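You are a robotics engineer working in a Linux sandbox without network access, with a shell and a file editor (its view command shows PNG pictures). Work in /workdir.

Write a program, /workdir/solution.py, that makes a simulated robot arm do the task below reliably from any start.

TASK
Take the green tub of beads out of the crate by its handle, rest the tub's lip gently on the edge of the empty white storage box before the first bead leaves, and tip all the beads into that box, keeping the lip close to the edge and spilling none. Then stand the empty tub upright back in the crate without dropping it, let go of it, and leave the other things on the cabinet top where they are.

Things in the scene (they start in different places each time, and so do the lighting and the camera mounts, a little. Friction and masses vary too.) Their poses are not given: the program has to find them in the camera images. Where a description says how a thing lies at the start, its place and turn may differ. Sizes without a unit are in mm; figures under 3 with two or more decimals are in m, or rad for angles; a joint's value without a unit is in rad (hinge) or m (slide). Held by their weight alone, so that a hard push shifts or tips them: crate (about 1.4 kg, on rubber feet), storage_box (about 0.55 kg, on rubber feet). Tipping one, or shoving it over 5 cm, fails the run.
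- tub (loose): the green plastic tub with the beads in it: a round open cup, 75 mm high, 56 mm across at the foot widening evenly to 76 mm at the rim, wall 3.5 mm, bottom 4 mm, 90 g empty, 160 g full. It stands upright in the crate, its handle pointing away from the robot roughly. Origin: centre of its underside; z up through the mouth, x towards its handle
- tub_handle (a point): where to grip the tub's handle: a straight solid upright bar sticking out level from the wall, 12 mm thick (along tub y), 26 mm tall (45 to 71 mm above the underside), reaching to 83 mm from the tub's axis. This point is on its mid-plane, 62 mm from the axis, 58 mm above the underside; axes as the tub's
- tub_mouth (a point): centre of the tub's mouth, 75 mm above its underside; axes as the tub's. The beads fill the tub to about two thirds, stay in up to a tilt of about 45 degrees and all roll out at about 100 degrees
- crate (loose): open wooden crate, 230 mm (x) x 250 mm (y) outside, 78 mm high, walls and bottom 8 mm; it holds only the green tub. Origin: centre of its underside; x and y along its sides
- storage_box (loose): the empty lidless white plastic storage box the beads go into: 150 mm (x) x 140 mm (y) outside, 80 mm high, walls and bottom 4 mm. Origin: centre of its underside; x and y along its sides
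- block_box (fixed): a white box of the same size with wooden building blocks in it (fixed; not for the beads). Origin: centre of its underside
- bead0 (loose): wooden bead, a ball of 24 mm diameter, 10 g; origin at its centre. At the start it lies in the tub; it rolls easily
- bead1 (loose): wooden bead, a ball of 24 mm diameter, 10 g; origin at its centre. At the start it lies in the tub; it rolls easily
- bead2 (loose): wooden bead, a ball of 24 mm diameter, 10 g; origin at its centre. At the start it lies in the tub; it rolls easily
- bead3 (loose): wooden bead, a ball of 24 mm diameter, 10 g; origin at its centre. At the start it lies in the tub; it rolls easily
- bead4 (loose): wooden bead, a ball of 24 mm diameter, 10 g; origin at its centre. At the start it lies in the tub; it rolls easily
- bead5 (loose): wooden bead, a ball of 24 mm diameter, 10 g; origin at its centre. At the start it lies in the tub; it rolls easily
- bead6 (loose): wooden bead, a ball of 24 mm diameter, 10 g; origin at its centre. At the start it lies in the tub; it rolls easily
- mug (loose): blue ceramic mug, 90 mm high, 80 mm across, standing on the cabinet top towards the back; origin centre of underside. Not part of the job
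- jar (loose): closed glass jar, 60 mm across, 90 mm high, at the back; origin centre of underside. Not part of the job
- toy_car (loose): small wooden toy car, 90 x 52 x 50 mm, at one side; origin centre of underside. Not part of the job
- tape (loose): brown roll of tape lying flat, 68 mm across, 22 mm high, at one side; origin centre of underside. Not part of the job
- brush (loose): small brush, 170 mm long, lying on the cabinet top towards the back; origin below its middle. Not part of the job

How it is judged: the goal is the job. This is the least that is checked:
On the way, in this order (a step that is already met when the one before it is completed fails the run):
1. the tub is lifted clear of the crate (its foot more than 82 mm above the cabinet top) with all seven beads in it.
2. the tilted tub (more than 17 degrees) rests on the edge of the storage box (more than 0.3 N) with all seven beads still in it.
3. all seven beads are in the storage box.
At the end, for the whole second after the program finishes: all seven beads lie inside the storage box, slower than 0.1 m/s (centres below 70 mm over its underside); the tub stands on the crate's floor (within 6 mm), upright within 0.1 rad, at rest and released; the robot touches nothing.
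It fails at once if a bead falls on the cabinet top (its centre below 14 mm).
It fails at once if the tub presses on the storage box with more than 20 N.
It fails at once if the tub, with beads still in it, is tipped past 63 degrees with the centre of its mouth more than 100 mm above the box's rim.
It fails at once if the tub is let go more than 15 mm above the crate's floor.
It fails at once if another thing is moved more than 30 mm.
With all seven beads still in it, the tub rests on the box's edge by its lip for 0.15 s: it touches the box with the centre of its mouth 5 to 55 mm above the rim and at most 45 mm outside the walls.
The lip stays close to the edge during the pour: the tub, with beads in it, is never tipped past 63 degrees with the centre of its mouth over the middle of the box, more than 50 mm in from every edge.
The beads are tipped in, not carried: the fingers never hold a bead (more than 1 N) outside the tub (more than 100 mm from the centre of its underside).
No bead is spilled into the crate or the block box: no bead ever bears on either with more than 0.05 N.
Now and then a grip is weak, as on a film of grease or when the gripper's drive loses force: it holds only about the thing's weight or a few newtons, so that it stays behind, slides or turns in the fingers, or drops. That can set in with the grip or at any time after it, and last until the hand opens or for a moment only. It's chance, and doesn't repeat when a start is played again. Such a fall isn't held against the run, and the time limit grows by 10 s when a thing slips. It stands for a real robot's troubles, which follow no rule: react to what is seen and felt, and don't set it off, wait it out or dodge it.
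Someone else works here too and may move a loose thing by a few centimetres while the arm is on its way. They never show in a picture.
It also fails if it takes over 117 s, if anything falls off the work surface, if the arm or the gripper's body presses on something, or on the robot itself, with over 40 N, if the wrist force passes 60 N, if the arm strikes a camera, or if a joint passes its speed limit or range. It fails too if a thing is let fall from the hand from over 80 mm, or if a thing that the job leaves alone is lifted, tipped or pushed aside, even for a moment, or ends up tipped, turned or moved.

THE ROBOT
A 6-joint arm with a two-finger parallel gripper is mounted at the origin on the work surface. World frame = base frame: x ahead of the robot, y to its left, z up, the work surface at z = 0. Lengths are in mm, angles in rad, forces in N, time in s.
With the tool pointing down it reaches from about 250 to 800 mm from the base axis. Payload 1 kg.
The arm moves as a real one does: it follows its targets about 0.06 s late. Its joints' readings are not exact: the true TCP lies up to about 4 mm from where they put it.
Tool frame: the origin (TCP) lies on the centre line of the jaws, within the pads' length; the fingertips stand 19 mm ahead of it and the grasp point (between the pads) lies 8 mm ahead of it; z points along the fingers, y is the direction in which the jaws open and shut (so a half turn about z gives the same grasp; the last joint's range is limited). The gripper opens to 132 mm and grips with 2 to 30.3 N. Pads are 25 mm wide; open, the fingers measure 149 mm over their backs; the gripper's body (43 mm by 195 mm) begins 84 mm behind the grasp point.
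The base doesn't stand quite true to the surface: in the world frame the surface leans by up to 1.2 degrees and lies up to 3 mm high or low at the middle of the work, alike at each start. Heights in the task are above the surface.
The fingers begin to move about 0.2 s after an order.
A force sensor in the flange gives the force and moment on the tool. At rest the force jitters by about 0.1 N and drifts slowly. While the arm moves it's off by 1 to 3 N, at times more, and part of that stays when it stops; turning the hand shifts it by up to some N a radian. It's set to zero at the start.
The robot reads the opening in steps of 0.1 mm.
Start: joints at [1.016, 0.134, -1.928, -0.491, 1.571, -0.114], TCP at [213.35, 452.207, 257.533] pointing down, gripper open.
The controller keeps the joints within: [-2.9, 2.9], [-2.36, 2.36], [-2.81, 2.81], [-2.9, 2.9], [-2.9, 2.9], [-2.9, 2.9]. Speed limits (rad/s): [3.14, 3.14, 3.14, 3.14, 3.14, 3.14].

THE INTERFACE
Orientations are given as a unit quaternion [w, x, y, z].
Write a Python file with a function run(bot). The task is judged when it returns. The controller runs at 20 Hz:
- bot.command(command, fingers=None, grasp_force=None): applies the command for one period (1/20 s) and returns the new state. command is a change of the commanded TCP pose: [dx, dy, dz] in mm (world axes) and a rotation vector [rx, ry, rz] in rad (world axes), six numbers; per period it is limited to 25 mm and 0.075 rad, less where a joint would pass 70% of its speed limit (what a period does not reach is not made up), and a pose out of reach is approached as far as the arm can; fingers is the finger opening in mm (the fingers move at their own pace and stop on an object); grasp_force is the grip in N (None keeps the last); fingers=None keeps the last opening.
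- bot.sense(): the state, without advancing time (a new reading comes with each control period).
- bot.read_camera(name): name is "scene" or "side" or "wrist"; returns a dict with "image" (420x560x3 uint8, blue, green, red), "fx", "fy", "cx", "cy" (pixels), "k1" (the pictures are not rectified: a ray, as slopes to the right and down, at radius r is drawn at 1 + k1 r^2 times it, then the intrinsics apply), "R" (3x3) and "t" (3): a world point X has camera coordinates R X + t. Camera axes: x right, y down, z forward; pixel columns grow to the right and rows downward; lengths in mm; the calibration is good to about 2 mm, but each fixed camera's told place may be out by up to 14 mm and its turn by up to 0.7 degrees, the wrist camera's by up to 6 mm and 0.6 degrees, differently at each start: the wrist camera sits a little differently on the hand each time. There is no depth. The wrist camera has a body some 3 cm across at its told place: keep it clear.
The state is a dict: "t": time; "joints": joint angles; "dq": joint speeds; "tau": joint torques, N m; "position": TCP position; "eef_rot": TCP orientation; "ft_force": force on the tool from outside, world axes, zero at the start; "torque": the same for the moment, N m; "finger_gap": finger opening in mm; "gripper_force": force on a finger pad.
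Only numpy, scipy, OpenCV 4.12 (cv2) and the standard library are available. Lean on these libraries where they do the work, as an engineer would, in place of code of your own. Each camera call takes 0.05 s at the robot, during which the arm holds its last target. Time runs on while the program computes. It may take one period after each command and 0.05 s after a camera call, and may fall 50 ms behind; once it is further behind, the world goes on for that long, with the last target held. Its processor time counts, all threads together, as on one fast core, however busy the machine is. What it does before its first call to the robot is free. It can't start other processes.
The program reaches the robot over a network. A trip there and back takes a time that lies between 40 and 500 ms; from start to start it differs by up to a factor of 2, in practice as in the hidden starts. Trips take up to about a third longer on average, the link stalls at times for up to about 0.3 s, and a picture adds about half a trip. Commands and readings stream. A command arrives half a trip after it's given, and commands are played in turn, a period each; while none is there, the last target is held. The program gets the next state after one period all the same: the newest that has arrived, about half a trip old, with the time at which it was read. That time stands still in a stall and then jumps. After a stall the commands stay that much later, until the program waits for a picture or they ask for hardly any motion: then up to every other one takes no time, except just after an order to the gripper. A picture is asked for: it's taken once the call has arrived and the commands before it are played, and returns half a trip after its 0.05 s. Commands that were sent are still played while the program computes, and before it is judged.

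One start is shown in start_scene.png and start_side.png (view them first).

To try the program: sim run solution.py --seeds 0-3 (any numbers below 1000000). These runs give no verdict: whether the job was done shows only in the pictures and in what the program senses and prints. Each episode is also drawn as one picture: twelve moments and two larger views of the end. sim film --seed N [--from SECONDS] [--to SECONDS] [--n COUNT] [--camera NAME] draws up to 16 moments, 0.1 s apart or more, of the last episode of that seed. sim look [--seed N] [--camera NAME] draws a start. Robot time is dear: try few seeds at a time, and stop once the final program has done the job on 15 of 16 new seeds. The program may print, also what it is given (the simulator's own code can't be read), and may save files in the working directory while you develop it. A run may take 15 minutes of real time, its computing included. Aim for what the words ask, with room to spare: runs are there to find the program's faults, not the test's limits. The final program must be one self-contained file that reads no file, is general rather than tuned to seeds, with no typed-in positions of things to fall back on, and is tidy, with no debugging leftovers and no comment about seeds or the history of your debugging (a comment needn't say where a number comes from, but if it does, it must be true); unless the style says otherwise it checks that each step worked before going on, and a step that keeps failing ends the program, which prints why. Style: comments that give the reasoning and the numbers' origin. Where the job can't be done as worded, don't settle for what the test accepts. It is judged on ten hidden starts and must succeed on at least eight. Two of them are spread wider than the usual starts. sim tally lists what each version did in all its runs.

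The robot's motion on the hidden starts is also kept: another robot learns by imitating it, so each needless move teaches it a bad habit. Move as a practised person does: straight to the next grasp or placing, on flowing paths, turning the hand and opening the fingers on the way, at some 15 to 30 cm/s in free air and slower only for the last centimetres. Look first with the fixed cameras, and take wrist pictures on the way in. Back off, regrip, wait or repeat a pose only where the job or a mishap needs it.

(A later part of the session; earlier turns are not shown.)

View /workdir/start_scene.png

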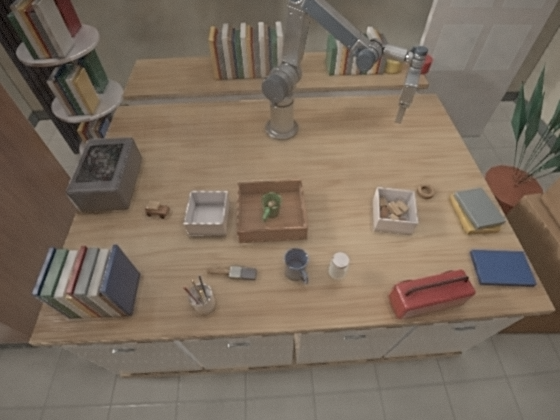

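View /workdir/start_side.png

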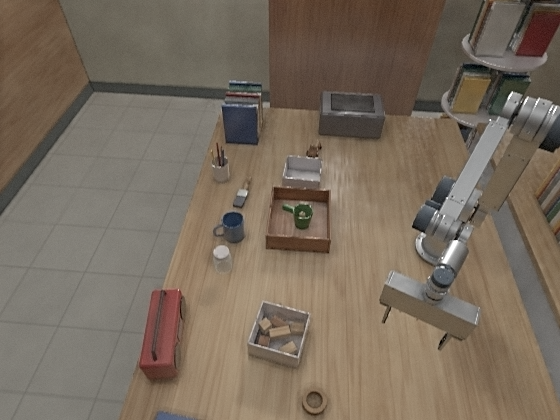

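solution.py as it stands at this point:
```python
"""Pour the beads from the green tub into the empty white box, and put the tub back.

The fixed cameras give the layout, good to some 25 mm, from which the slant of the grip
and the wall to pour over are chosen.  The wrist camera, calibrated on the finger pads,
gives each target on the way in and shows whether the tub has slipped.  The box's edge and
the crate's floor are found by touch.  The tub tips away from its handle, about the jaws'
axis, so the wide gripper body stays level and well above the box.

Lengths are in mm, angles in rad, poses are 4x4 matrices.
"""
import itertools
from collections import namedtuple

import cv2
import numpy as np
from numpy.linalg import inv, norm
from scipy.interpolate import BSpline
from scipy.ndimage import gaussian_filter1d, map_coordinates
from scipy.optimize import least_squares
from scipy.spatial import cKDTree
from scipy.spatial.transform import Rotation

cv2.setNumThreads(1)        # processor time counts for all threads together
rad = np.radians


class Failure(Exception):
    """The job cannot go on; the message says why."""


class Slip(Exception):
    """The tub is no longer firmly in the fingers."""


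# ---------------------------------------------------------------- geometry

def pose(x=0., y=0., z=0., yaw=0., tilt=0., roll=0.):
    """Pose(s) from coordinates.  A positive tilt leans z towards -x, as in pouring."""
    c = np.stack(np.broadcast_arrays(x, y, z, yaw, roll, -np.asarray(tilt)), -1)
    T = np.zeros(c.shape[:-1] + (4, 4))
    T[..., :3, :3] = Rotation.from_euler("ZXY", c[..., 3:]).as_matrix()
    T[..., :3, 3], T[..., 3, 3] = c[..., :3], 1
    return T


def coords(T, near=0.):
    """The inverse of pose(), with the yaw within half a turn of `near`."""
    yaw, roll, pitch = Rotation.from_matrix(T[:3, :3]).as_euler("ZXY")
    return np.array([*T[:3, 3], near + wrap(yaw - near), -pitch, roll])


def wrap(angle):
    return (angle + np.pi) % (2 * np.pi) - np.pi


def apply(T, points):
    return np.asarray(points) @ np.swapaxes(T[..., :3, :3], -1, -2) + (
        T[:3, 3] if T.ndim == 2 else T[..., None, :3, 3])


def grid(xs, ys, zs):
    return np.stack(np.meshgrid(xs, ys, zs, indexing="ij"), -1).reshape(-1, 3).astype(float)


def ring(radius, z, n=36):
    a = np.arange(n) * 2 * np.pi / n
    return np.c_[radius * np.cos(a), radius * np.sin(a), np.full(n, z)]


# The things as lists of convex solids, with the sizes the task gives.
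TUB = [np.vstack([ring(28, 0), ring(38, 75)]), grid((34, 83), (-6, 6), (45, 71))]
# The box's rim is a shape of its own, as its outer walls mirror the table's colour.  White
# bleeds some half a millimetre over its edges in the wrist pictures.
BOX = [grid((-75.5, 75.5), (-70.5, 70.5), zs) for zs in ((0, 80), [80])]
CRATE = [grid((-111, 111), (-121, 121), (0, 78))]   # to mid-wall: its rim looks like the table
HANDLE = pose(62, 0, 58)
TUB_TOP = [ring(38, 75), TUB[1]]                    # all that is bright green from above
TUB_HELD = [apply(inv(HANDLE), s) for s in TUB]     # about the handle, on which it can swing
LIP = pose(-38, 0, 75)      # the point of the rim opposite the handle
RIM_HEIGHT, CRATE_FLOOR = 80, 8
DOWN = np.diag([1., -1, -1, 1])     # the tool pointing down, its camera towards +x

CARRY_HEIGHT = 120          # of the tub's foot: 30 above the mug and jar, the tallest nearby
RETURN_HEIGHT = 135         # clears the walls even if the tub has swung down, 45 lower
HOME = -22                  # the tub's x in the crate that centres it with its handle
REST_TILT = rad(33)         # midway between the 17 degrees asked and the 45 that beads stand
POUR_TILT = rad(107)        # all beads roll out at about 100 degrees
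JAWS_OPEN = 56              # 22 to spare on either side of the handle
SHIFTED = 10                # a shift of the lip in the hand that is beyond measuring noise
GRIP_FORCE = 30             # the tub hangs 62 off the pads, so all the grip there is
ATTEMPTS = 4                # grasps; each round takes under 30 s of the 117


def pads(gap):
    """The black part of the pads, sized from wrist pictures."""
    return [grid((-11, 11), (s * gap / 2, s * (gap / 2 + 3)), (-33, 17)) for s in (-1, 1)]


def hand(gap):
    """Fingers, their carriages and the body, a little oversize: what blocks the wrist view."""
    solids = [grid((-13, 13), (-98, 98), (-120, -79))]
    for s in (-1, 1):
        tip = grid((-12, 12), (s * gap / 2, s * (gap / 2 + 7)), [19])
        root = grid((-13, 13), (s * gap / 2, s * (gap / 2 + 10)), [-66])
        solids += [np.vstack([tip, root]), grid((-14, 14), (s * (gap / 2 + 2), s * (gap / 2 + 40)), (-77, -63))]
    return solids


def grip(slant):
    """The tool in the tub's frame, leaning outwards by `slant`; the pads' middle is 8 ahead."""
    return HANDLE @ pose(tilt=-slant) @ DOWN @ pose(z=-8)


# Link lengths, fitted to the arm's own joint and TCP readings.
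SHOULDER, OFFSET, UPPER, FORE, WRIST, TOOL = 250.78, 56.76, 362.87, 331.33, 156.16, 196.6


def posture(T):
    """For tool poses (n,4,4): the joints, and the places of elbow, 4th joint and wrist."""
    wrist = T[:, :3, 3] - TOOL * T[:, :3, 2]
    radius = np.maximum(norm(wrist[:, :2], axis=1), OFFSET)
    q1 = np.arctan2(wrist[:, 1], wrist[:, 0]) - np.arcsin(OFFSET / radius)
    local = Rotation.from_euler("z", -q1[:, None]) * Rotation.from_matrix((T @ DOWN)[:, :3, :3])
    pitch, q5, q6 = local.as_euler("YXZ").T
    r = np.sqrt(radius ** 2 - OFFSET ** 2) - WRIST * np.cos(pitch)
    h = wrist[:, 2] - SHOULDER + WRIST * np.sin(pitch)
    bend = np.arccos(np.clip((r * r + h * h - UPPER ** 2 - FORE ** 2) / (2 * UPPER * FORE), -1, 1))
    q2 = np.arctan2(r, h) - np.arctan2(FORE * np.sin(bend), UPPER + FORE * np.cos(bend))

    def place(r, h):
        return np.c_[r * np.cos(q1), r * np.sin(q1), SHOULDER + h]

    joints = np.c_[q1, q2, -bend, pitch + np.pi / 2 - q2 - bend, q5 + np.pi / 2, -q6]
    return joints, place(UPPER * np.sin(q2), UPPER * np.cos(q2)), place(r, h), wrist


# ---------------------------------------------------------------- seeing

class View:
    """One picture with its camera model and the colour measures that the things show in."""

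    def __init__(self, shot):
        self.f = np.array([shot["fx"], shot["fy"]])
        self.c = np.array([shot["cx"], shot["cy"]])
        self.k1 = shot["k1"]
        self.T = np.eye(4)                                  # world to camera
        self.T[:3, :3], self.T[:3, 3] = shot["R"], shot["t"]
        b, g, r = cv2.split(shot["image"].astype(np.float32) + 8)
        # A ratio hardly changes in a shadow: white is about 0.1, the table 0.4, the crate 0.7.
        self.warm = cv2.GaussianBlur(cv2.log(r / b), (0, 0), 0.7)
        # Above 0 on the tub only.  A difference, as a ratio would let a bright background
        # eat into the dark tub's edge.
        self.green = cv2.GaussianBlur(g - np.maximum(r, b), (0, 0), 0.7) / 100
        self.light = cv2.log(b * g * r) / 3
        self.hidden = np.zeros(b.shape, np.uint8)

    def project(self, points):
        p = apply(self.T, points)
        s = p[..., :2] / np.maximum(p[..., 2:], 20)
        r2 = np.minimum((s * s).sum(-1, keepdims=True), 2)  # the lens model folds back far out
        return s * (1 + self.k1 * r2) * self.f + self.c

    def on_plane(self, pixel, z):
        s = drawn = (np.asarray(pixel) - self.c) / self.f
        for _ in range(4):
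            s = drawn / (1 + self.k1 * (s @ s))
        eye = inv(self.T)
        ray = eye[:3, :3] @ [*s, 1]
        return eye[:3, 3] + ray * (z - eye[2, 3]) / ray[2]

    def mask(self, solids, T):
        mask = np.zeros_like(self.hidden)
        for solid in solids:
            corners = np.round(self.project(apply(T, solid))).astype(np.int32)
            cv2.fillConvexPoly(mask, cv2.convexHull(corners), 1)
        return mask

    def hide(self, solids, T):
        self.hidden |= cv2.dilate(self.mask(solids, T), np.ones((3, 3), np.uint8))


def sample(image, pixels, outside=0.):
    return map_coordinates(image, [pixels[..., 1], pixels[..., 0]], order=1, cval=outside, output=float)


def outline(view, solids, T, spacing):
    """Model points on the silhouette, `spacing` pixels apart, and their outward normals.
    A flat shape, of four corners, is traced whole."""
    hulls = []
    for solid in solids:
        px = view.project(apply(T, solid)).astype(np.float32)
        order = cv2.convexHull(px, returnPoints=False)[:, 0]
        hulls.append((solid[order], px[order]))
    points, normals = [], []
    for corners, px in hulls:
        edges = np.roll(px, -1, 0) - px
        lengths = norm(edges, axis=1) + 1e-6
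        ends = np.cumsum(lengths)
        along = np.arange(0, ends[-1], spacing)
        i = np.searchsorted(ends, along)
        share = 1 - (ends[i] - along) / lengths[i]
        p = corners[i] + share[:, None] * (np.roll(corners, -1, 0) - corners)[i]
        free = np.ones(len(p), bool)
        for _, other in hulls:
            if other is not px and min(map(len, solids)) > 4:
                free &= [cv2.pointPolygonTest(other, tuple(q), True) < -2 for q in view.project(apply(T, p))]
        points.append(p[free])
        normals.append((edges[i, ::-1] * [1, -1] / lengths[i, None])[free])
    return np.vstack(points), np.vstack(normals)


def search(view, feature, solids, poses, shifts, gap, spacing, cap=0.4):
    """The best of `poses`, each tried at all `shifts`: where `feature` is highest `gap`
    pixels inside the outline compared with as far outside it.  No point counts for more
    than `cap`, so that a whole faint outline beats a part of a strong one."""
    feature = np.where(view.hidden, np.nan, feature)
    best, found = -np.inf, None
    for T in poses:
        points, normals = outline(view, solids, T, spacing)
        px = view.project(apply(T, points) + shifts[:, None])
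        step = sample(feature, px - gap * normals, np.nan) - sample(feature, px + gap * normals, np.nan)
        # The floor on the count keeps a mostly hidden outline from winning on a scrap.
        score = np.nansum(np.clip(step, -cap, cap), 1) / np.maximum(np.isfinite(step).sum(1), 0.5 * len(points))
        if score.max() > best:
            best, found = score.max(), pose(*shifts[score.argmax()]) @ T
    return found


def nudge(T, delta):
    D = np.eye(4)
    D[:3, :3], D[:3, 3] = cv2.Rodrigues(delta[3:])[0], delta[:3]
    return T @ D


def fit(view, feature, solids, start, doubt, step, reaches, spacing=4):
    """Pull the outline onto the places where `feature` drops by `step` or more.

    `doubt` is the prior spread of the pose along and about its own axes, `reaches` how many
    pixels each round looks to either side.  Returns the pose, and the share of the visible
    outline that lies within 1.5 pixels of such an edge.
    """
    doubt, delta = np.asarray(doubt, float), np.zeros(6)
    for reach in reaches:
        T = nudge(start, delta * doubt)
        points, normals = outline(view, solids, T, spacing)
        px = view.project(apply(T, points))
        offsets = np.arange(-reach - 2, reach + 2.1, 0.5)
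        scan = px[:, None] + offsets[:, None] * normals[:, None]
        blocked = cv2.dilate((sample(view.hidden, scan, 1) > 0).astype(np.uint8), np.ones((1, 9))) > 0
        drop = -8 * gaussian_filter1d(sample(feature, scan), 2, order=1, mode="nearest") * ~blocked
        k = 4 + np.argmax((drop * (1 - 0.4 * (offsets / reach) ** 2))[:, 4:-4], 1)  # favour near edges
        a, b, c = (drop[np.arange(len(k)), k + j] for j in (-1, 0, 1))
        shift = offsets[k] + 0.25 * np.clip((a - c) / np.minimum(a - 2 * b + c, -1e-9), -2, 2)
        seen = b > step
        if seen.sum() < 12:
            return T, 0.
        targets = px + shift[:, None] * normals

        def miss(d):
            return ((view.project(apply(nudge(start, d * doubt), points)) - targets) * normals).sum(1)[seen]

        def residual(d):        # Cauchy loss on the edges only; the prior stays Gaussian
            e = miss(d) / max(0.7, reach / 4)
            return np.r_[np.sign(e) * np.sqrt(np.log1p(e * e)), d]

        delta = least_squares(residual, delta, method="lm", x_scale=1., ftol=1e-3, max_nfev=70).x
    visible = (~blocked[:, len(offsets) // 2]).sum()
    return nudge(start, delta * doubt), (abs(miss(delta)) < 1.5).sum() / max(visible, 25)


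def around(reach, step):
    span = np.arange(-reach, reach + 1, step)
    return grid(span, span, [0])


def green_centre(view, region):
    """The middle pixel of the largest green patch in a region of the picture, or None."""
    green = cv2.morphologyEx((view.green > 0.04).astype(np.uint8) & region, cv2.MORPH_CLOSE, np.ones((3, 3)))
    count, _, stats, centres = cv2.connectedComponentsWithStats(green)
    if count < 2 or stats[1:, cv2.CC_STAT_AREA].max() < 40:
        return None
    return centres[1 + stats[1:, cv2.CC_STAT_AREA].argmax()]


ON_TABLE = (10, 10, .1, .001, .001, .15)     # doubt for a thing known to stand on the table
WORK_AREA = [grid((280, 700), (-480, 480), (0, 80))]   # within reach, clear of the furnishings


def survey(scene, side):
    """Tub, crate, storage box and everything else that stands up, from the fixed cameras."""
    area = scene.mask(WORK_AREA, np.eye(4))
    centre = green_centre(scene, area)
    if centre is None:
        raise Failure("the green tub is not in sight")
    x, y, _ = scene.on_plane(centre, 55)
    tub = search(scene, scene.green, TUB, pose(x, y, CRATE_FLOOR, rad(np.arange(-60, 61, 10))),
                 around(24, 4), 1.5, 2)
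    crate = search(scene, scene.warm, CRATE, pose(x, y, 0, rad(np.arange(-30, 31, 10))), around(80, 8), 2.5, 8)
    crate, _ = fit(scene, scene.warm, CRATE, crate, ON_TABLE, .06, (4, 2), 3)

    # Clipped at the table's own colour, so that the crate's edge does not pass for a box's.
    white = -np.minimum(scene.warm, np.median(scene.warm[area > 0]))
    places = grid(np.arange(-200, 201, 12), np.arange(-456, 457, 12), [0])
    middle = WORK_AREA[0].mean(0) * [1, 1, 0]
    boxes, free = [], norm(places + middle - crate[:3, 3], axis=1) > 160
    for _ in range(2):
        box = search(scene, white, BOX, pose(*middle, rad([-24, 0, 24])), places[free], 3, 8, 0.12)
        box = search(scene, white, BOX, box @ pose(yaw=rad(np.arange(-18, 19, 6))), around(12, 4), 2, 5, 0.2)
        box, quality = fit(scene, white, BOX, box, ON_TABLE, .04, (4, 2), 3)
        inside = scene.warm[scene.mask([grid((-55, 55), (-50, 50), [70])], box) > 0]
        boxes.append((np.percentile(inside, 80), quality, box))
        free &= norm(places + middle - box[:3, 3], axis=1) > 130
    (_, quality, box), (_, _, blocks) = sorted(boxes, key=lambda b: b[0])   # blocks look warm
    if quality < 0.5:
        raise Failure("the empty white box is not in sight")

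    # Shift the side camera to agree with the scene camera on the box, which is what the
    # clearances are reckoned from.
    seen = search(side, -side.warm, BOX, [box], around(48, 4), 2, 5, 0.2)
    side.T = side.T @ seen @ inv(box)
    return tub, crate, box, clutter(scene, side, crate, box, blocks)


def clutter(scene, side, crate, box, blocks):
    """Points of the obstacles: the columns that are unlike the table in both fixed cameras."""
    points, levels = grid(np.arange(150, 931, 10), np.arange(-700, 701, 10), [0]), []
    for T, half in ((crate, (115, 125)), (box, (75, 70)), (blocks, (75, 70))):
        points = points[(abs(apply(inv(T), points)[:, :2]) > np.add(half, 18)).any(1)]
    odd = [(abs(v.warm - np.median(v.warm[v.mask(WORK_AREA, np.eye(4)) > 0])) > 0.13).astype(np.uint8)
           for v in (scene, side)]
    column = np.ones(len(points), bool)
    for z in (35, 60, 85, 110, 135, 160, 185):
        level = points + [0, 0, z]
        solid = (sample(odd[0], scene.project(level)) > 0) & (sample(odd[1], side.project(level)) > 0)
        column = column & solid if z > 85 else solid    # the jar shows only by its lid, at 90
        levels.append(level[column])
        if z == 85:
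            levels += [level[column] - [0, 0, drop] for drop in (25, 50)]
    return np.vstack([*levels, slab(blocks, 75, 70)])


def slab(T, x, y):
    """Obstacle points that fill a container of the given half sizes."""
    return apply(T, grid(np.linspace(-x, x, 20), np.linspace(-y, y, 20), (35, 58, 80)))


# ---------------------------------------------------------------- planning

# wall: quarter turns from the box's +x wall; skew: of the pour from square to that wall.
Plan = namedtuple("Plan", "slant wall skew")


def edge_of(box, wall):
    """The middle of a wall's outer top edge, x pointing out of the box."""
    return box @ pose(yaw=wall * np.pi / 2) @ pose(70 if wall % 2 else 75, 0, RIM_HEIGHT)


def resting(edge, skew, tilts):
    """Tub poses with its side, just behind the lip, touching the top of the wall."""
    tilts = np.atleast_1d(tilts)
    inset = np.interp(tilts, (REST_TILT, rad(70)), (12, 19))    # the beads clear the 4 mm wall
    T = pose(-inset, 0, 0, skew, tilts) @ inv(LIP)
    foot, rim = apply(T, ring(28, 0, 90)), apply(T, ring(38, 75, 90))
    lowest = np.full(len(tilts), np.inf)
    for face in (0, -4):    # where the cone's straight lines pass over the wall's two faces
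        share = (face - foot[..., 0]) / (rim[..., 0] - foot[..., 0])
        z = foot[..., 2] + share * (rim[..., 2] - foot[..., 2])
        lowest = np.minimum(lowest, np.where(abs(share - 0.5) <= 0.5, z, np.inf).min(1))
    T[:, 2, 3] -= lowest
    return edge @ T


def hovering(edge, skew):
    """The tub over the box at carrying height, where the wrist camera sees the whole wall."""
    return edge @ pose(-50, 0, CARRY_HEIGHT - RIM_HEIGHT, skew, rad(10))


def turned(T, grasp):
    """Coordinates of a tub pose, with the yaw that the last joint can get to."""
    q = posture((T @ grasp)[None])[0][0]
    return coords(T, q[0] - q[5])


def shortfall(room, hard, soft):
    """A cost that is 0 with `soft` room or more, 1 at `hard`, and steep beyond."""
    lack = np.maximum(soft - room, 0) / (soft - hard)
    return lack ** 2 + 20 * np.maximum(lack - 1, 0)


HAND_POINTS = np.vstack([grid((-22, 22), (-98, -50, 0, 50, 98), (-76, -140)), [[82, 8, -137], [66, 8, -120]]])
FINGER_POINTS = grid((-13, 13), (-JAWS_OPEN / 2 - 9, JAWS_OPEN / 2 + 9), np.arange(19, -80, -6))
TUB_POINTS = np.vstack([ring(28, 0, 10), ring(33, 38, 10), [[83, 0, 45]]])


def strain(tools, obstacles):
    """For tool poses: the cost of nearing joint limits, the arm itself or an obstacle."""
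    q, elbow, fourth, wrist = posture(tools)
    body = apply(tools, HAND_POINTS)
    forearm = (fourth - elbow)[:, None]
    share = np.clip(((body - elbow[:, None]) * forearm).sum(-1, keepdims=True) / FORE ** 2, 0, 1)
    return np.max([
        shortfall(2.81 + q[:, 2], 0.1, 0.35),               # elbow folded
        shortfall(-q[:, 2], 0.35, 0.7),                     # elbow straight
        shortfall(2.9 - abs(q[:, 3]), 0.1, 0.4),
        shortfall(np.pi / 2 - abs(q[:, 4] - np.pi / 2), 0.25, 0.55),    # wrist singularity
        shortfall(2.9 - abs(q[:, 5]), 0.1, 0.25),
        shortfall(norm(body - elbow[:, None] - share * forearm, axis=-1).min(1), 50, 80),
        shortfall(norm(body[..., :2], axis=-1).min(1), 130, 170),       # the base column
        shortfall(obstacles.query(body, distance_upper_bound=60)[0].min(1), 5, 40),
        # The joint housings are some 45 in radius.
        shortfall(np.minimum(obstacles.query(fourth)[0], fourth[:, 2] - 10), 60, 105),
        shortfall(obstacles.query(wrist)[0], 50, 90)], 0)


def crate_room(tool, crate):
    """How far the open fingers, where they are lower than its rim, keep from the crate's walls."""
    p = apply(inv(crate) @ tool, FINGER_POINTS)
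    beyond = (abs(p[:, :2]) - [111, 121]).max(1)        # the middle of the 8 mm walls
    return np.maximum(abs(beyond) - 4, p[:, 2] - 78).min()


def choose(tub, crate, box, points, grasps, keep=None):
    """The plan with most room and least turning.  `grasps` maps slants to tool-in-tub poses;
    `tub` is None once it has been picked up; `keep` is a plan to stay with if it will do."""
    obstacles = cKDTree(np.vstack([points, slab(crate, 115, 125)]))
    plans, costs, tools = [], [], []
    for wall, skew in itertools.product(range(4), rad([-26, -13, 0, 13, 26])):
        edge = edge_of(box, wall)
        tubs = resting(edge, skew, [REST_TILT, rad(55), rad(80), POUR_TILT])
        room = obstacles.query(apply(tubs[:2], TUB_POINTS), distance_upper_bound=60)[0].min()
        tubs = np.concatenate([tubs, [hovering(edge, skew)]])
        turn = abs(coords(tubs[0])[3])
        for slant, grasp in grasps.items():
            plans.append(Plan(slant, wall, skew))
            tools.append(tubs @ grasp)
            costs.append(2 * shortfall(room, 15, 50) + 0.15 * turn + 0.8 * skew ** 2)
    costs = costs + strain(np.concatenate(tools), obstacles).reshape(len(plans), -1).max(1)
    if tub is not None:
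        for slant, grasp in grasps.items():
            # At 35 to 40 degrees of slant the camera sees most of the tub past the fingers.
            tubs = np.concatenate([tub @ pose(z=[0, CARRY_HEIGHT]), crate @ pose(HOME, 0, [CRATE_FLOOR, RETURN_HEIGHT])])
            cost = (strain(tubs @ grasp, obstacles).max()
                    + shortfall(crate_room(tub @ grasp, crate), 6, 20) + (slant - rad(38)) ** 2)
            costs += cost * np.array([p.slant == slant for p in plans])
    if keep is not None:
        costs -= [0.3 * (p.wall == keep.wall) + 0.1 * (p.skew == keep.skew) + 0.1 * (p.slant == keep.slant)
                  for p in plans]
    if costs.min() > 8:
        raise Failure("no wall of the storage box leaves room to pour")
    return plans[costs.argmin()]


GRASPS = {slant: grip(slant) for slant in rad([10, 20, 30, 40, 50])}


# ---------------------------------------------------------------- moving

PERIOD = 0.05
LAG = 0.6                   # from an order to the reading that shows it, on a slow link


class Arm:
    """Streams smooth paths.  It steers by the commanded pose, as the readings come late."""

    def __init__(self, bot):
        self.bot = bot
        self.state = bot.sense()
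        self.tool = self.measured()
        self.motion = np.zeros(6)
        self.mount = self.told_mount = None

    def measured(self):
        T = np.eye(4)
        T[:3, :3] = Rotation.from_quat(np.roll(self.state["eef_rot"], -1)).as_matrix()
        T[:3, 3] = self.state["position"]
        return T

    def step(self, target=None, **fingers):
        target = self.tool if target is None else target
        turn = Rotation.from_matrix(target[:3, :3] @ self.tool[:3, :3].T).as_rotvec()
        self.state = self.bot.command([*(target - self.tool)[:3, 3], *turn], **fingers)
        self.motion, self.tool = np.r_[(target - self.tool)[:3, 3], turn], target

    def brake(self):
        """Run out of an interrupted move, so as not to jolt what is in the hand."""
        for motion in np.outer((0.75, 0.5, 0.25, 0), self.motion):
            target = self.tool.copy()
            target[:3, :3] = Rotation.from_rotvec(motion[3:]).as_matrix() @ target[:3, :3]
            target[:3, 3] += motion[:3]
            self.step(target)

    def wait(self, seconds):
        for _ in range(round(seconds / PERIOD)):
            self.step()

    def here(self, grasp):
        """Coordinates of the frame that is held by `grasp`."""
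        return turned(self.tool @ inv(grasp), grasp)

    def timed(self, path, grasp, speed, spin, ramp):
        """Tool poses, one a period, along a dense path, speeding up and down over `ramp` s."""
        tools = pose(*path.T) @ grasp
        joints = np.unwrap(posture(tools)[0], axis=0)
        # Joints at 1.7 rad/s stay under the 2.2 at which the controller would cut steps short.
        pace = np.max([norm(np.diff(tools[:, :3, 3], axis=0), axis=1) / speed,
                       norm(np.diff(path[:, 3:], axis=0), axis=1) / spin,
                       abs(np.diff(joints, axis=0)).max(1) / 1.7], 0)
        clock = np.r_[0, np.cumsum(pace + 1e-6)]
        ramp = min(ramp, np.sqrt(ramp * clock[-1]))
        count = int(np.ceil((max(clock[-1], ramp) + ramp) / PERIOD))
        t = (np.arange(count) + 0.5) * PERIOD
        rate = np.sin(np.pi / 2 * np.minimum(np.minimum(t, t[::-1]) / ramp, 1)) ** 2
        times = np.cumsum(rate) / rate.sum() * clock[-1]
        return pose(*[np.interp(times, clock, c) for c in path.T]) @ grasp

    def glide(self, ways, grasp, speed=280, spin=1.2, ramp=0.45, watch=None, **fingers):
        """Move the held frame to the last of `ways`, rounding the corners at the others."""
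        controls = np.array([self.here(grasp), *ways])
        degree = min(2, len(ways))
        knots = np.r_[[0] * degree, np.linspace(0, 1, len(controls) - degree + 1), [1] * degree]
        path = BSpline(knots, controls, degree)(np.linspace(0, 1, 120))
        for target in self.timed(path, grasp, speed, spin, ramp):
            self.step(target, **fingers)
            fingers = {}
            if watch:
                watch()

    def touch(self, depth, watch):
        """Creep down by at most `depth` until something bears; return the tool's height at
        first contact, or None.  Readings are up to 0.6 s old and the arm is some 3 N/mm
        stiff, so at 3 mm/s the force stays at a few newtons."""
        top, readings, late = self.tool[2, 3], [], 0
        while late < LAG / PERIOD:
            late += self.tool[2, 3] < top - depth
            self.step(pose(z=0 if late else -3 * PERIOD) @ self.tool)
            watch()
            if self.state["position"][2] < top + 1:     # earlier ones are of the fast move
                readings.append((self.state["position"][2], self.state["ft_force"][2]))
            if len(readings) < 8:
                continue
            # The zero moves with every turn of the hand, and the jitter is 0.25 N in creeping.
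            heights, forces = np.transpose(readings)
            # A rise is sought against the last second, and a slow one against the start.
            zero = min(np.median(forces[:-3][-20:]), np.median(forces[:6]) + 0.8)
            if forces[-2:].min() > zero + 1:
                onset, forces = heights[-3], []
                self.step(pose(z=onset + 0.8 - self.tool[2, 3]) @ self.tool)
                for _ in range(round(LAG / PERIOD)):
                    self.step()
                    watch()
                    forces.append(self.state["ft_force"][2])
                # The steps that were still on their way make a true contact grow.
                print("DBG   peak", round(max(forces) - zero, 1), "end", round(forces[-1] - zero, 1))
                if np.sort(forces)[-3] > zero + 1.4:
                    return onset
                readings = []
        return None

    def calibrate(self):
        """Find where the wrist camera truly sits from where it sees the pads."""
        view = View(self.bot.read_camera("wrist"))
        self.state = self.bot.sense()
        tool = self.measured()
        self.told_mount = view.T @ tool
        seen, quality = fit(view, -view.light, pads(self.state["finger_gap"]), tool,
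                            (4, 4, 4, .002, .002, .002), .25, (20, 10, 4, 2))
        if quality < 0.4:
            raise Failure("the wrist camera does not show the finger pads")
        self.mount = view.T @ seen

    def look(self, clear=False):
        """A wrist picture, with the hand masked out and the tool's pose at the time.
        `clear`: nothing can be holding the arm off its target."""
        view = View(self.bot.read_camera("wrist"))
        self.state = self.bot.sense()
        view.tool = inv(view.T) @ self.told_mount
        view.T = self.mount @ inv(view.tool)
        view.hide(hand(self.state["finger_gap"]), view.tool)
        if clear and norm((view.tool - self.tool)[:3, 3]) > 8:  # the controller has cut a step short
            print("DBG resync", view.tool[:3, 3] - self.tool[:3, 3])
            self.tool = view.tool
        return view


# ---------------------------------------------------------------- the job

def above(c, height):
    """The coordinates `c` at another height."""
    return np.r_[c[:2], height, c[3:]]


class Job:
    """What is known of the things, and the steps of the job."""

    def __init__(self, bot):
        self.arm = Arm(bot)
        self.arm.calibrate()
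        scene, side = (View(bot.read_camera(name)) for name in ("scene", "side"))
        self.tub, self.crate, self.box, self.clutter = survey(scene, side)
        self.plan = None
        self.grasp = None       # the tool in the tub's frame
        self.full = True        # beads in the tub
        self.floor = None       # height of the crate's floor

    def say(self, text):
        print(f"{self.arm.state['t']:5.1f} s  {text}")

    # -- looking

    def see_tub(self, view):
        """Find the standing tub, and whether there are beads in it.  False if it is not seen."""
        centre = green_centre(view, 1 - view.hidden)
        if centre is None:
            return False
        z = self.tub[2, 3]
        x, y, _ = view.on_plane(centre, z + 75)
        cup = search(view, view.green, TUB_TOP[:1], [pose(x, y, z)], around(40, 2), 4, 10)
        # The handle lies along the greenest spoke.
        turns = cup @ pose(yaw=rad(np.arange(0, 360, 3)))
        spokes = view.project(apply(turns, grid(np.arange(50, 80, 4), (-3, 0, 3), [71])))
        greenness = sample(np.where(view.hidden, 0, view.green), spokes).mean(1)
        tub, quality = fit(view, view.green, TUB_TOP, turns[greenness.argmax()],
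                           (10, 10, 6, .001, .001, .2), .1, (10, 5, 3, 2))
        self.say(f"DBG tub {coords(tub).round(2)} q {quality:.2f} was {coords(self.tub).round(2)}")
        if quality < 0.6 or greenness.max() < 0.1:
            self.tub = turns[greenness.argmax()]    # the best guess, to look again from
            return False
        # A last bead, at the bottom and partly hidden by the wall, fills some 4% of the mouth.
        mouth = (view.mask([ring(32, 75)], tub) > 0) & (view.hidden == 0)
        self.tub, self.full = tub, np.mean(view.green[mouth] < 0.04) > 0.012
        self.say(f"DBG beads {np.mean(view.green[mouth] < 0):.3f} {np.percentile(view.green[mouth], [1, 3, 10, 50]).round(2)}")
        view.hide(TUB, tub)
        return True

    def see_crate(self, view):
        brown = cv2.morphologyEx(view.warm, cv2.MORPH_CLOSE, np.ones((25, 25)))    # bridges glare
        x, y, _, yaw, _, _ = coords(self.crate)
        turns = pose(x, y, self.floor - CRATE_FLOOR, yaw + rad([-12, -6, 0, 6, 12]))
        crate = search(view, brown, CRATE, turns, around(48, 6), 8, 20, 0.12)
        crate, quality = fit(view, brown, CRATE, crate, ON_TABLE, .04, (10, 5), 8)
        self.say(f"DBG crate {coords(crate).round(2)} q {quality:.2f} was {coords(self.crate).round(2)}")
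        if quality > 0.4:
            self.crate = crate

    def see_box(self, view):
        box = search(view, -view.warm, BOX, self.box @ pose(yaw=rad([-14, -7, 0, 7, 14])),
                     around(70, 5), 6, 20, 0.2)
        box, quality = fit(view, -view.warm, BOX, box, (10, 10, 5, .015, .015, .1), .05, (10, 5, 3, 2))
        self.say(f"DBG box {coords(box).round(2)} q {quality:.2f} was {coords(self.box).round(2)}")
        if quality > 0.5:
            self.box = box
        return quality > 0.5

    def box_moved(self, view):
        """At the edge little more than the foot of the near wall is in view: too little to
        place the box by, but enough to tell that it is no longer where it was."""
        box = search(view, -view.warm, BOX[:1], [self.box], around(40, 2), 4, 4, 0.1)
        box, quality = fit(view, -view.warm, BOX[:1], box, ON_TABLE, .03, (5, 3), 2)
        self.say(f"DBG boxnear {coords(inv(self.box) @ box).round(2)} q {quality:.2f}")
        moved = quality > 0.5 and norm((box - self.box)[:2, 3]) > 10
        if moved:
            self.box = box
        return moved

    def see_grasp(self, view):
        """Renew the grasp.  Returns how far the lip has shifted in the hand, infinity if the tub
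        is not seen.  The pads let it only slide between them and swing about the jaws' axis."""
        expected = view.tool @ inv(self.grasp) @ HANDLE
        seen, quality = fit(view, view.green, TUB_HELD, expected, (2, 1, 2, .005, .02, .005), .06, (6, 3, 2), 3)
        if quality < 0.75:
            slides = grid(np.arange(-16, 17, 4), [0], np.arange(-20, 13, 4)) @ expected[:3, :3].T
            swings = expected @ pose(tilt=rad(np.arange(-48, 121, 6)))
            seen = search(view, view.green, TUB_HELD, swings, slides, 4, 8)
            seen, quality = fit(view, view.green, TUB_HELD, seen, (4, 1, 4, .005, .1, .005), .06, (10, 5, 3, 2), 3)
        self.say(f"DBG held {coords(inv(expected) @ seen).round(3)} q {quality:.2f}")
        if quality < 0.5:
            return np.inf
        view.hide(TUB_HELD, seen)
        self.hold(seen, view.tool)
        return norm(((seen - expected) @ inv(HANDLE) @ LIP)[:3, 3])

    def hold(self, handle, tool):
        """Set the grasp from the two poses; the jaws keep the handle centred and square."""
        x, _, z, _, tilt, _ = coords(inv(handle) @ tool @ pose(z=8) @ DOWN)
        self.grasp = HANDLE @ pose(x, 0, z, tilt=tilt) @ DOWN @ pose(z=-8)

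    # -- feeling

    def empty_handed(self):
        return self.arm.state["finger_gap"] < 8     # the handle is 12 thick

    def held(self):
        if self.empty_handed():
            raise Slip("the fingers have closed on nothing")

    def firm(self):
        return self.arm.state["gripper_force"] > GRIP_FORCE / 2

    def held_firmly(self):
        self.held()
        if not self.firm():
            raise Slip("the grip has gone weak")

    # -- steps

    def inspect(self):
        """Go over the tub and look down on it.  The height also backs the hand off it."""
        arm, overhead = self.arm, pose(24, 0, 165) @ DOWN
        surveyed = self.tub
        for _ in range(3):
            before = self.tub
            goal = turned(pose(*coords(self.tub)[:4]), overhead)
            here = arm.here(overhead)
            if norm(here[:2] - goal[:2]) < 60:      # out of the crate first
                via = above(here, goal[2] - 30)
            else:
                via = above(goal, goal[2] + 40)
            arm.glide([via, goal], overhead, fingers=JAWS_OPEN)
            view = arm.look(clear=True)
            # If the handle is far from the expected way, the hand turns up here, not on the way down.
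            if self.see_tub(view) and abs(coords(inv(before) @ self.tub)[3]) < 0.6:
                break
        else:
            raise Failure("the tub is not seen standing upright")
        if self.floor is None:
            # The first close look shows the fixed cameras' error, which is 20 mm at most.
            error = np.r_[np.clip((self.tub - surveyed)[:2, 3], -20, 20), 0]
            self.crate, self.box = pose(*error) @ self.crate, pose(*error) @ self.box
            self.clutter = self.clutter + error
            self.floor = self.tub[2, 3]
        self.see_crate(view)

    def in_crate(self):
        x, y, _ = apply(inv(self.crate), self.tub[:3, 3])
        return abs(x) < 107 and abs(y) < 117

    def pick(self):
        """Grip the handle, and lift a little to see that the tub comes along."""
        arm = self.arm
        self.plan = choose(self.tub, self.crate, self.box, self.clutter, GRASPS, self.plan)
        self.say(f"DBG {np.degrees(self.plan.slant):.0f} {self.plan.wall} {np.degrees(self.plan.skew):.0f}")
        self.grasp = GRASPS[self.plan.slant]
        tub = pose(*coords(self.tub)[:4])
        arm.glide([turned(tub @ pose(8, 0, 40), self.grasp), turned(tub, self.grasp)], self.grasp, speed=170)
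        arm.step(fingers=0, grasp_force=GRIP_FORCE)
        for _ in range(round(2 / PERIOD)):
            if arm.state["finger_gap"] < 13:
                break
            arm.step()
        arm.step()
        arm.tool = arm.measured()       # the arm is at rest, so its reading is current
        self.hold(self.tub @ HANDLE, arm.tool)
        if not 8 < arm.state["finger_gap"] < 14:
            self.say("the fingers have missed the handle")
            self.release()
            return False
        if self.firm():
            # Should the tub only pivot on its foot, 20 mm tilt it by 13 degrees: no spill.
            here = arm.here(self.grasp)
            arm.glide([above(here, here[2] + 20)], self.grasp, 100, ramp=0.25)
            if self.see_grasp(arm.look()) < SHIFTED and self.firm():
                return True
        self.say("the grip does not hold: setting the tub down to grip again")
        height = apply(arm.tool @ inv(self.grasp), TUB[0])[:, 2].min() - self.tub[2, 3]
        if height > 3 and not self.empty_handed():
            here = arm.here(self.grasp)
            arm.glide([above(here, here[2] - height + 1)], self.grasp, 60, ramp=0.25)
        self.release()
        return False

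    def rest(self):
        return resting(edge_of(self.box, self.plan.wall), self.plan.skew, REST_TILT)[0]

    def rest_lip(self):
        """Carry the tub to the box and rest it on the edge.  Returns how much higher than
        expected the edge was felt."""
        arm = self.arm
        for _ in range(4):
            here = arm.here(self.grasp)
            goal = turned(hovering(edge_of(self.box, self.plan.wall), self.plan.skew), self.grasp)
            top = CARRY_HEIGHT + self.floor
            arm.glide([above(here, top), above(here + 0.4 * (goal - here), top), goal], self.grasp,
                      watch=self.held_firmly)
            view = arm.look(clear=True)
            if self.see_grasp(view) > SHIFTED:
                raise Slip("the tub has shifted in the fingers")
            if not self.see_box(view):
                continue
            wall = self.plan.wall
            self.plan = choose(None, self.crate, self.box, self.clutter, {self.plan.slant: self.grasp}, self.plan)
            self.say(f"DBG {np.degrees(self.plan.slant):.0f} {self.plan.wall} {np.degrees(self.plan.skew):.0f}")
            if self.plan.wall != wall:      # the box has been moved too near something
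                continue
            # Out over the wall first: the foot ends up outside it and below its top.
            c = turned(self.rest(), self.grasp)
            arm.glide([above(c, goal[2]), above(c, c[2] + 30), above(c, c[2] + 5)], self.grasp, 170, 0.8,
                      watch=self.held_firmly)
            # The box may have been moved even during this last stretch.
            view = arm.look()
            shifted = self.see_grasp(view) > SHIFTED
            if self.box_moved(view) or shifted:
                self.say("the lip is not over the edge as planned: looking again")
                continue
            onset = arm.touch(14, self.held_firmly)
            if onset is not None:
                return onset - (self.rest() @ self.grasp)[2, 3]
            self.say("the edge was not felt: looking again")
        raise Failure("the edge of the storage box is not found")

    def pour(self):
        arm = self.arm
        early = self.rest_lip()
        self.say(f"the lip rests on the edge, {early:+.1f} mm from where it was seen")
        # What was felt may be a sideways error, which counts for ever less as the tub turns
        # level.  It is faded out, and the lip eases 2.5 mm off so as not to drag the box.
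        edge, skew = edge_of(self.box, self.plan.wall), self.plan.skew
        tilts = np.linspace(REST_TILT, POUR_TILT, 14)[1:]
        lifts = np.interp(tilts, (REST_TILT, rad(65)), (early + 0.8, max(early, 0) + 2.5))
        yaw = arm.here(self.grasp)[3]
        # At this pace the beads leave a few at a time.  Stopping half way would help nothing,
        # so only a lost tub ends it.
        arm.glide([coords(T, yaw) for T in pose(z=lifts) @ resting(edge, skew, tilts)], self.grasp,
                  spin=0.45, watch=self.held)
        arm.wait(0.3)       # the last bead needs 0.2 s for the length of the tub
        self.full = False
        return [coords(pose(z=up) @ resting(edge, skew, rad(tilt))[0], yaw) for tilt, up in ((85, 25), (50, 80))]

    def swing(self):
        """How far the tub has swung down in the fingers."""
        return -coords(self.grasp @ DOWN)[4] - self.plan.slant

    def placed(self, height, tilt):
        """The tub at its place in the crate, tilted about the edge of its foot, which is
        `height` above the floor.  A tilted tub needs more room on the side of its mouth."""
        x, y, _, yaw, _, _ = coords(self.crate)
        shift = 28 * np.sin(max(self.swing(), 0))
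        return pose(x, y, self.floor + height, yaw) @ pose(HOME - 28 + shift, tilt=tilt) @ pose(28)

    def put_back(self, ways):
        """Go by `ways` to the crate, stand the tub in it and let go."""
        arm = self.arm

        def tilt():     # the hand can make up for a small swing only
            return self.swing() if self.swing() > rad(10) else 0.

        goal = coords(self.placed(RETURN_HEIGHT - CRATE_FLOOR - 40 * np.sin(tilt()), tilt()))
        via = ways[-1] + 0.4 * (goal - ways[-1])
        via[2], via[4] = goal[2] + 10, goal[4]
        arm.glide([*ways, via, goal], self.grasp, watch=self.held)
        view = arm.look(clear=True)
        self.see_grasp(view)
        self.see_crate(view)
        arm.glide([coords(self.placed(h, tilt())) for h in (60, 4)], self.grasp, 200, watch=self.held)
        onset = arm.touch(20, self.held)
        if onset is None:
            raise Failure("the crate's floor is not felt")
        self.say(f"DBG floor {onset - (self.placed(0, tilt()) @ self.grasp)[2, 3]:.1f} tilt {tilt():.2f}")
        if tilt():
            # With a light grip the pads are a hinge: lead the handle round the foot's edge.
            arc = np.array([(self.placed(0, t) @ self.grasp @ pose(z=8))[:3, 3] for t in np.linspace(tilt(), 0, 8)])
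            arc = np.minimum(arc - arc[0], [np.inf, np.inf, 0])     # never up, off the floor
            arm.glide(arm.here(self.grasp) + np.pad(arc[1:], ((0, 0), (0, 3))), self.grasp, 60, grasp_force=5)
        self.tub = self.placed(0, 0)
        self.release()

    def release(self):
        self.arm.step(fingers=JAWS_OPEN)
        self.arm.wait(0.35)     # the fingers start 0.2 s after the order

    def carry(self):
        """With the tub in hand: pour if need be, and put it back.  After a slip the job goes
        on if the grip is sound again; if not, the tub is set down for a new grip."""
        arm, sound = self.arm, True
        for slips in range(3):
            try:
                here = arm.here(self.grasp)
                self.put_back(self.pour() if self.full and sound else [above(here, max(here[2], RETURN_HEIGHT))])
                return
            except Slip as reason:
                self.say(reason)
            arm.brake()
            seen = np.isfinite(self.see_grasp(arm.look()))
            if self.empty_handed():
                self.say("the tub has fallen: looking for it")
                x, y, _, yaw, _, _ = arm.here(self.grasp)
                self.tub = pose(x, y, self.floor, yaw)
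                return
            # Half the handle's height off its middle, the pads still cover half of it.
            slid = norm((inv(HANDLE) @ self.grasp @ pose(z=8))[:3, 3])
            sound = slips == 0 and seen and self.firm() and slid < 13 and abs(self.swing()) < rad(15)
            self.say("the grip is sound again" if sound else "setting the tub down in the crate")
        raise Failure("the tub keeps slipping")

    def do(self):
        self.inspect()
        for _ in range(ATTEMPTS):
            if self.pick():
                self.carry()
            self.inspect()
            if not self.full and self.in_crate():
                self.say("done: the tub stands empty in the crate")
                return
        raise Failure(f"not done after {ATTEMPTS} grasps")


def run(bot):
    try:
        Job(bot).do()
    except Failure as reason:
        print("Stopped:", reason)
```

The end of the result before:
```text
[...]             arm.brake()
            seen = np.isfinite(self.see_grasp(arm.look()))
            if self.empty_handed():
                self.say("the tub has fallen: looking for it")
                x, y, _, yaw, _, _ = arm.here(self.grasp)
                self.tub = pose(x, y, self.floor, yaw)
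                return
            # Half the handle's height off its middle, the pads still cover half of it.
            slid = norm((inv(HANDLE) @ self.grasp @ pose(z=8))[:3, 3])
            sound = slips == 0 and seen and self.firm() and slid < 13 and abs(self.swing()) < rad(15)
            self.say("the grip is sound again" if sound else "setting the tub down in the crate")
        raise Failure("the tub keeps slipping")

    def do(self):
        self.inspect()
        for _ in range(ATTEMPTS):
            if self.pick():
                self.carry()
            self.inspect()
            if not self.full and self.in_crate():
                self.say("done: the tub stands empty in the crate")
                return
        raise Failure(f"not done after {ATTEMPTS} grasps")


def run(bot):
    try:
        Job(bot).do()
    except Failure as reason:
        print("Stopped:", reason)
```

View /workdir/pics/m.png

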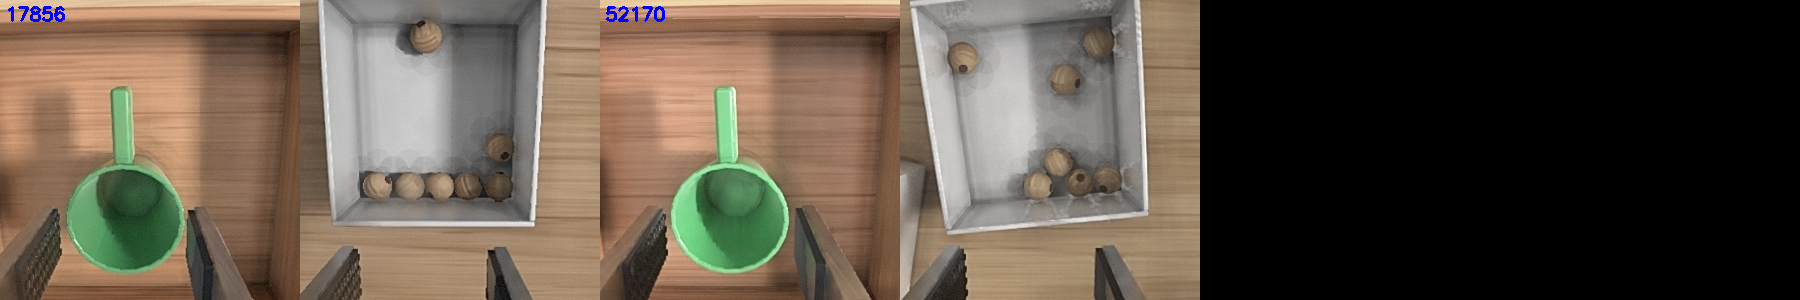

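```bash
cd /workdir; python3 - <<'E'
s=open('solution.py').read()
def rep(a,b,n=1):
    global s
    assert s.count(a)>=1,a
    s=s.replace(a,b)
rep('''        onset = arm.touch(20, self.held)
        if onset is None:
            raise Failure("the crate's floor is not felt")
''','''        if arm.touch(12, self.held) is None:
            # 8 mm below where the tub once stood it must be down, and giving way in the fingers.
            self.say("the crate's floor was not felt")
''')
open('dev/sol_dbg.py','w').write(s)
s=''.join(l for l in s.splitlines(True) if 'DBG' not in l)
rep('''            # The zero moves with every turn of the hand, and the jitter is 0.25 N in creeping.
            heights, forces = np.transpose(readings)
            # A rise is sought against the last second, and a slow one against the start.
''','''            # The sensor's zero moves with every turn of the hand, so a rise is sought against
            # the last second, and a slow one against the start.  1 N is four times the jitter.
            heights, forces = np.transpose(readings)
''')
rep('''                onset, forces = heights[-3], []
''','''                # Take back what was ordered in the meantime; 0.8 is for the joints' friction.
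                onset, forces = heights[-3], []
''')
rep('''    def measured(self):
''','''    def measured(self):
        """The tool's pose in the latest reading."""
''')
rep('''    def step(self, target=None, **fingers):
''','''    def step(self, target=None, **fingers):
        """One control period towards the tool pose `target`, or holding still."""
''')
rep('''    def see_crate(self, view):
''','''    def see_crate(self, view):
        """Renew the crate's place; an unclear picture leaves the old one, as it has room to spare."""
''')
rep('''    def see_box(self, view):
''','''    def see_box(self, view):
        """Renew the box's pose, allowing for a move of a few cm.  False if it is not seen."""
''')
rep('''    def rest(self):
''','''    def rest(self):
        """The tub's pose when its lip first meets the edge."""
''')
rep('''    def pour(self):
''','''    def pour(self):
        """Rest the lip and tip the tub about it.  Returns the way up and off the edge."""
''')
rep('''    def do(self):
''','''    def do(self):
        """Every grasp ends in a look from above, which shows what is left to do."""
''')
rep('''        """Go over the tub and look down on it.  The height also backs the hand off it."""
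''','''        """Go over the tub and look down on it, from where the camera sees into the mouth
        past the fingertips and has the crate's walls in view."""
''')
rep("# The first close look shows the fixed cameras' error, which is 20 mm at most.","# The first close look shows the fixed cameras' error; over 20 mm it is rather a move.")
rep('''        self.grasp = GRASPS[self.plan.slant]
        tub = pose(*coords(self.tub)[:4])
''','''        self.grasp = GRASPS[self.plan.slant]
        # The hand is lined up 40 mm above the handle, so the fingers come down clear of the rim.
        tub = pose(*coords(self.tub)[:4])
''')
rep('''def apply(T, points):
''','''def apply(T, points):
    """Points moved by one pose, or by each of a stack of poses."""
''')
rep('''def grid(xs, ys, zs):
''','''def grid(xs, ys, zs):
    """All combinations as points; with two values each, the corners of a block."""
''')
rep('''def nudge(T, delta):
''','''def nudge(T, delta):
    """The pose shifted by delta[:3] and turned by delta[3:], in its own axes."""
''')
rep('''def around(reach, step):
''','''def around(reach, step):
    """A square of level shifts."""
''')
rep('''def turned(T, grasp):
    """Coordinates of a tub pose, with the yaw that the last joint can get to."""''','''def turned(T, grasp):
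    """Coordinates of a held frame, with the yaw on the side that the last joint can get to."""''')
rep('''    if costs.min() > 8:
''','''    if costs.min() > 8:     # well past a hard limit
''')
rep('''            costs.append(2 * shortfall(room, 15, 50) + 0.15 * turn + 0.8 * skew ** 2)
''','''            # Room counts first; turn and skew only decide between plans that have enough.
            costs.append(2 * shortfall(room, 15, 50) + 0.15 * turn + 0.8 * skew ** 2)
''')
rep('''HAND_POINTS = np''','''# Points to check clearances with: the gripper's body and the camera, the open fingers, and the
# tub's lower half and handle.
HAND_POINTS = np''')
rep('''            tubs = np.concatenate([tub @ pose(z=[0, CARRY_HEIGHT]), crate @ pose(HOME, 0, [CRATE_FLOOR, RETURN_HEIGHT])])
''','''            tubs = np.concatenate([tub @ pose(z=[0, CARRY_HEIGHT]),
                                   crate @ pose(HOME, 0, [CRATE_FLOOR, RETURN_HEIGHT])])
''')
rep('''            # At 35 to 40 degrees of slant the camera sees most of the tub past the fingers.
''','').__class__
rep('''            cost = (strain(tubs @ grasp''','''            # From about 38 degrees of slant the camera sees the tub's rim between the fingers.
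            cost = (strain(tubs @ grasp''')
open('solution.py','w').write(s)
E
cat > dev/synth.py <<'E'
import sys;sys.path.insert(0,'.')
import solution as S,io,contextlib
from solution import *
np.set_printoptions(precision=2,suppress=True,linewidth=200)
rng=np.random.default_rng(1)
def cyl(x,y,r,h): return np.vstack([ring(r,z,16)+[x,y,0] for z in np.arange(35,h+1,25)])
bad=0;from collections import Counter;C=Counter();W=[]
for n in range(400):
    while True:
        P=[(rng.uniform(340,630),rng.uniform(-400,400)) for _ in range(3)]
        mug=(rng.uniform(640,760),rng.uniform(-120,120));jar=(rng.uniform(640,760),rng.uniform(60,260))
        h=[(125,135),(85,85),(95,95),(50,50),(35,35)];A=P+[mug,jar]
        if all(400<np.hypot(*p)<680 for p in P) and all(abs(A[i][0]-A[j][0])>h[i][0]+h[j][0] or abs(A[i][1]-A[j][1])>h[i][1]+h[j][1] for i in range(5) for j in range(i)): break
    j=Job.__new__(Job);j.crate=pose(*P[0],0,rng.uniform(-.2,.2));j.box=pose(*P[1],0,rng.uniform(-.2,.2));blocks=pose(*P[2],0,rng.uniform(-.6,.6))
    j.tub=j.crate@pose(-22+rng.uniform(-15,15),rng.uniform(-25,25),8,rng.uniform(-.6,.6))
    j.clutter=np.vstack([slab(blocks,75,70),cyl(*mug,48,90),cyl(*mug,25,135),cyl(*jar,35,90),cyl(*jar,15,110)])
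    T=[]
    class B:
        st=dict(position=[213.35,452.2,257.5],eef_rot=[0,.8446,.5354,0],t=0,finger_gap=12,gripper_force=30)
        def sense(s): return s.st
        def command(s,c,**k): return s.st
    a=j.arm=Arm(B());os_=a.step
    def step(t=None,**k): os_(t,**k);T.append((a.tool,j.grasp if j.holding else None))
    a.step=step;a.measured=lambda:a.tool;a.look=lambda **k:None;a.touch=lambda d,w:a.tool[2,3]-4
    j.holding=False;j.plan=None;j.floor=None;j.full=True;j.grasp=None
    j.see_tub=j.see_box=lambda v:True;j.see_crate=j.box_moved=lambda v:False;j.see_grasp=lambda v:0
    try:
        with contextlib.redirect_stdout(io.StringIO()):
            j.inspect();j.pick();j.holding=True;j.carry();j.holding=False;j.inspect()
    except Failure as e: print(n,e,np.array(P).round().ravel());bad+=1;continue
    tools=np.array([t for t,_ in T]);q=posture(tools)[0];C[(round(np.degrees(j.plan.slant)),j.plan.wall)]+=1
    tubs=np.array([t@inv(g) for t,g in T if g is not None]);pts=apply(tubs,np.vstack([ring(28,0,12),ring(33,38,12),ring(38,75,12),[[83,0,45]]])).reshape(-1,3)
    real=cKDTree(np.vstack([slab(blocks,75,70),cyl(*mug,40,90),cyl(*jar,30,90)]))
    p=apply(inv(j.crate),pts);cr=np.maximum(abs((abs(p[:,:2])-[111,121]).max(1))-4,p[:,2]-78).min()
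    _,el,fo,wr=posture(tools);allo=cKDTree(np.vstack([real.data,slab(j.crate,115,125),slab(j.box,75,70)]))
    body=apply(tools,HAND_POINTS);f=(fo-el)[:,None];sh=np.clip(((body-el[:,None])*f).sum(-1,keepdims=True)/FORE**2,0,1)
    m=np.array([2.81+q[:,2].min(),-q[:,2].max(),2.9-abs(q[:,3]).max(),2.9-abs(q[:,5]).max(),abs(np.diff(q,axis=0)).max()*20,real.query(pts)[0].min(),cr,allo.query(body.reshape(-1,3))[0].min(),allo.query(fo)[0].min(),fo[:,2].min(),norm(body-el[:,None]-sh*f,axis=-1).min(),norm(body[...,:2],axis=-1).min()]);W.append(m)
    if (m[:4]<.06).any() or m[4]>2.1 or (m[5:8]<12).any() or m[8]<55 or m[10]<50: print(n,np.array(P).round().ravel(),np.degrees(j.plan.slant).round(),j.plan.wall,np.degrees(j.plan.skew).round(),m);bad+=1
print(bad,sorted(C.items()));print(np.percentile(W,[0,5,50,100],axis=0))
E
python3 dev/synth.py
```

```text
31 no wall of the storage box leaves room to pour [ 620. -258.  615.  253.  420.   38.]
46 no wall of the storage box leaves room to pour [ 606.  293.  498. -339.  532.  -62.]
71 [ 560. -368.  449.   66.  481.  325.] 10.0 3 0.0 [  0.2    0.    -0.49  -0.24 125.66 172.25  33.94  64.93 169.88 103.84  19.06 239.43]
76 [ 566. -344.  355.  224.  456.   39.] 10.0 1 26.0 [  0.26   0.    -0.39  -0.24 125.66  38.6   36.91  58.3  139.45 101.74  19.2  255.43]
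91 [ 604. -252.  478.  -14.  439.  341.] 10.0 1 -13.0 [  0.34   0.    -0.3   -0.24 124.21  93.32  40.77  57.62 154.91  99.95  21.45 277.72]
108 no wall of the storage box leaves room to pour [ 504. -303.  592.  -81.  602.  148.]
109 no wall of the storage box leaves room to pour [ 590. -329.  352. -375.  599.   92.]
113 [ 621. -248.  435.  100.  456.  283.] 10.0 3 26.0 [  0.12   0.    -0.57  -0.24 125.66 112.72  36.98  57.41 170.39 108.15   5.11 219.95]
118 [ 628. -220.  404. -229.  385.  303.] 10.0 3 -26.0 [  0.32   0.    -0.36  -0.24 124.31 165.98  34.92  57.67 134.91 101.5   41.2  269.58]
187 no wall of the storage box leaves room to pour [ 539. -395.  581.  222.  366.  207.]
195 [ 533.  386.  459.   22.  604. -219.] 10.0 1 -13.0 [  0.29   0.    -0.35  -0.24 124.21 109.33  41.57  61.72 178.32 101.51  20.45 263.58]
197 [ 583.  340.  607. -154.  374. -288.] 10.0 1 -26.0 [  0.78   0.     0.14  -0.24 124.44   3.89  32.59  60.82  84.32  96.3   46.19 412.45]
237 [ 542.  392.  571.   80.  399. -132.] 10.0 1 -13.0 [  0.66   0.     0.03  -0.24 125.66  45.3   11.08  60.99  81.74  96.99  38.04 374.45]
263 [ 615. -262.  359.  292.  484.    2.] 10.0 1 26.0 [  0.38   0.    -0.27  -0.24 125.66  41.51  32.51  60.16 151.27  97.5   21.99 287.17]
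310 [ 531. -397.  419.  252.  378. -161.] 10.0 1 26.0 [  0.47   0.    -0.1   -0.24 124.27  44.53  37.25  60.16 135.1  100.7   30.25 328.79]
334 [ 610. -292.  379. -168.  375.  331.] 10.0 3 -26.0 [  0.12   0.    -0.6   -0.24 125.66 347.48  35.16  60.16 137.79 104.25   2.41 218.7 ]
351 [ 561.  360.  445.   46.  533. -205.] 10.0 3 0.0 [  0.17   0.    -0.53  -0.24 125.66  18.01  39.99  64.96 171.31 103.79  12.05 231.5 ]
359 [ 623. -162.  374. -387.  484.  188.] 10.0 0 26.0 [  0.66   0.     0.03  -0.24 124.37 202.15  14.9   58.3  119.54  97.61  38.   373.84]
18 [((10, 0), 1), ((10, 1), 7), ((10, 3), 5), ((30, 0), 15), ((30, 1), 49), ((30, 2), 1), ((30, 3), 34), ((40, 0), 151), ((40, 1), 68), ((40, 3), 57), ((50, 0), 7)]
[[  0.12   0.    -0.6   -0.24   1.33   3.89  11.08  23.15  77.19  73.95   2.41 210.11]
 [  0.31   0.44   0.28   0.18   1.51  39.44  32.5   36.21 101.93  97.35  61.95 256.76]
 [  0.52   0.88   0.96   1.74   1.68  79.11  39.08  36.4  184.71 162.39  85.14 346.51]
 [  0.88   1.62   2.24   2.67 125.66 347.48  46.    64.96 243.19 323.11 148.31 478.02]]
```

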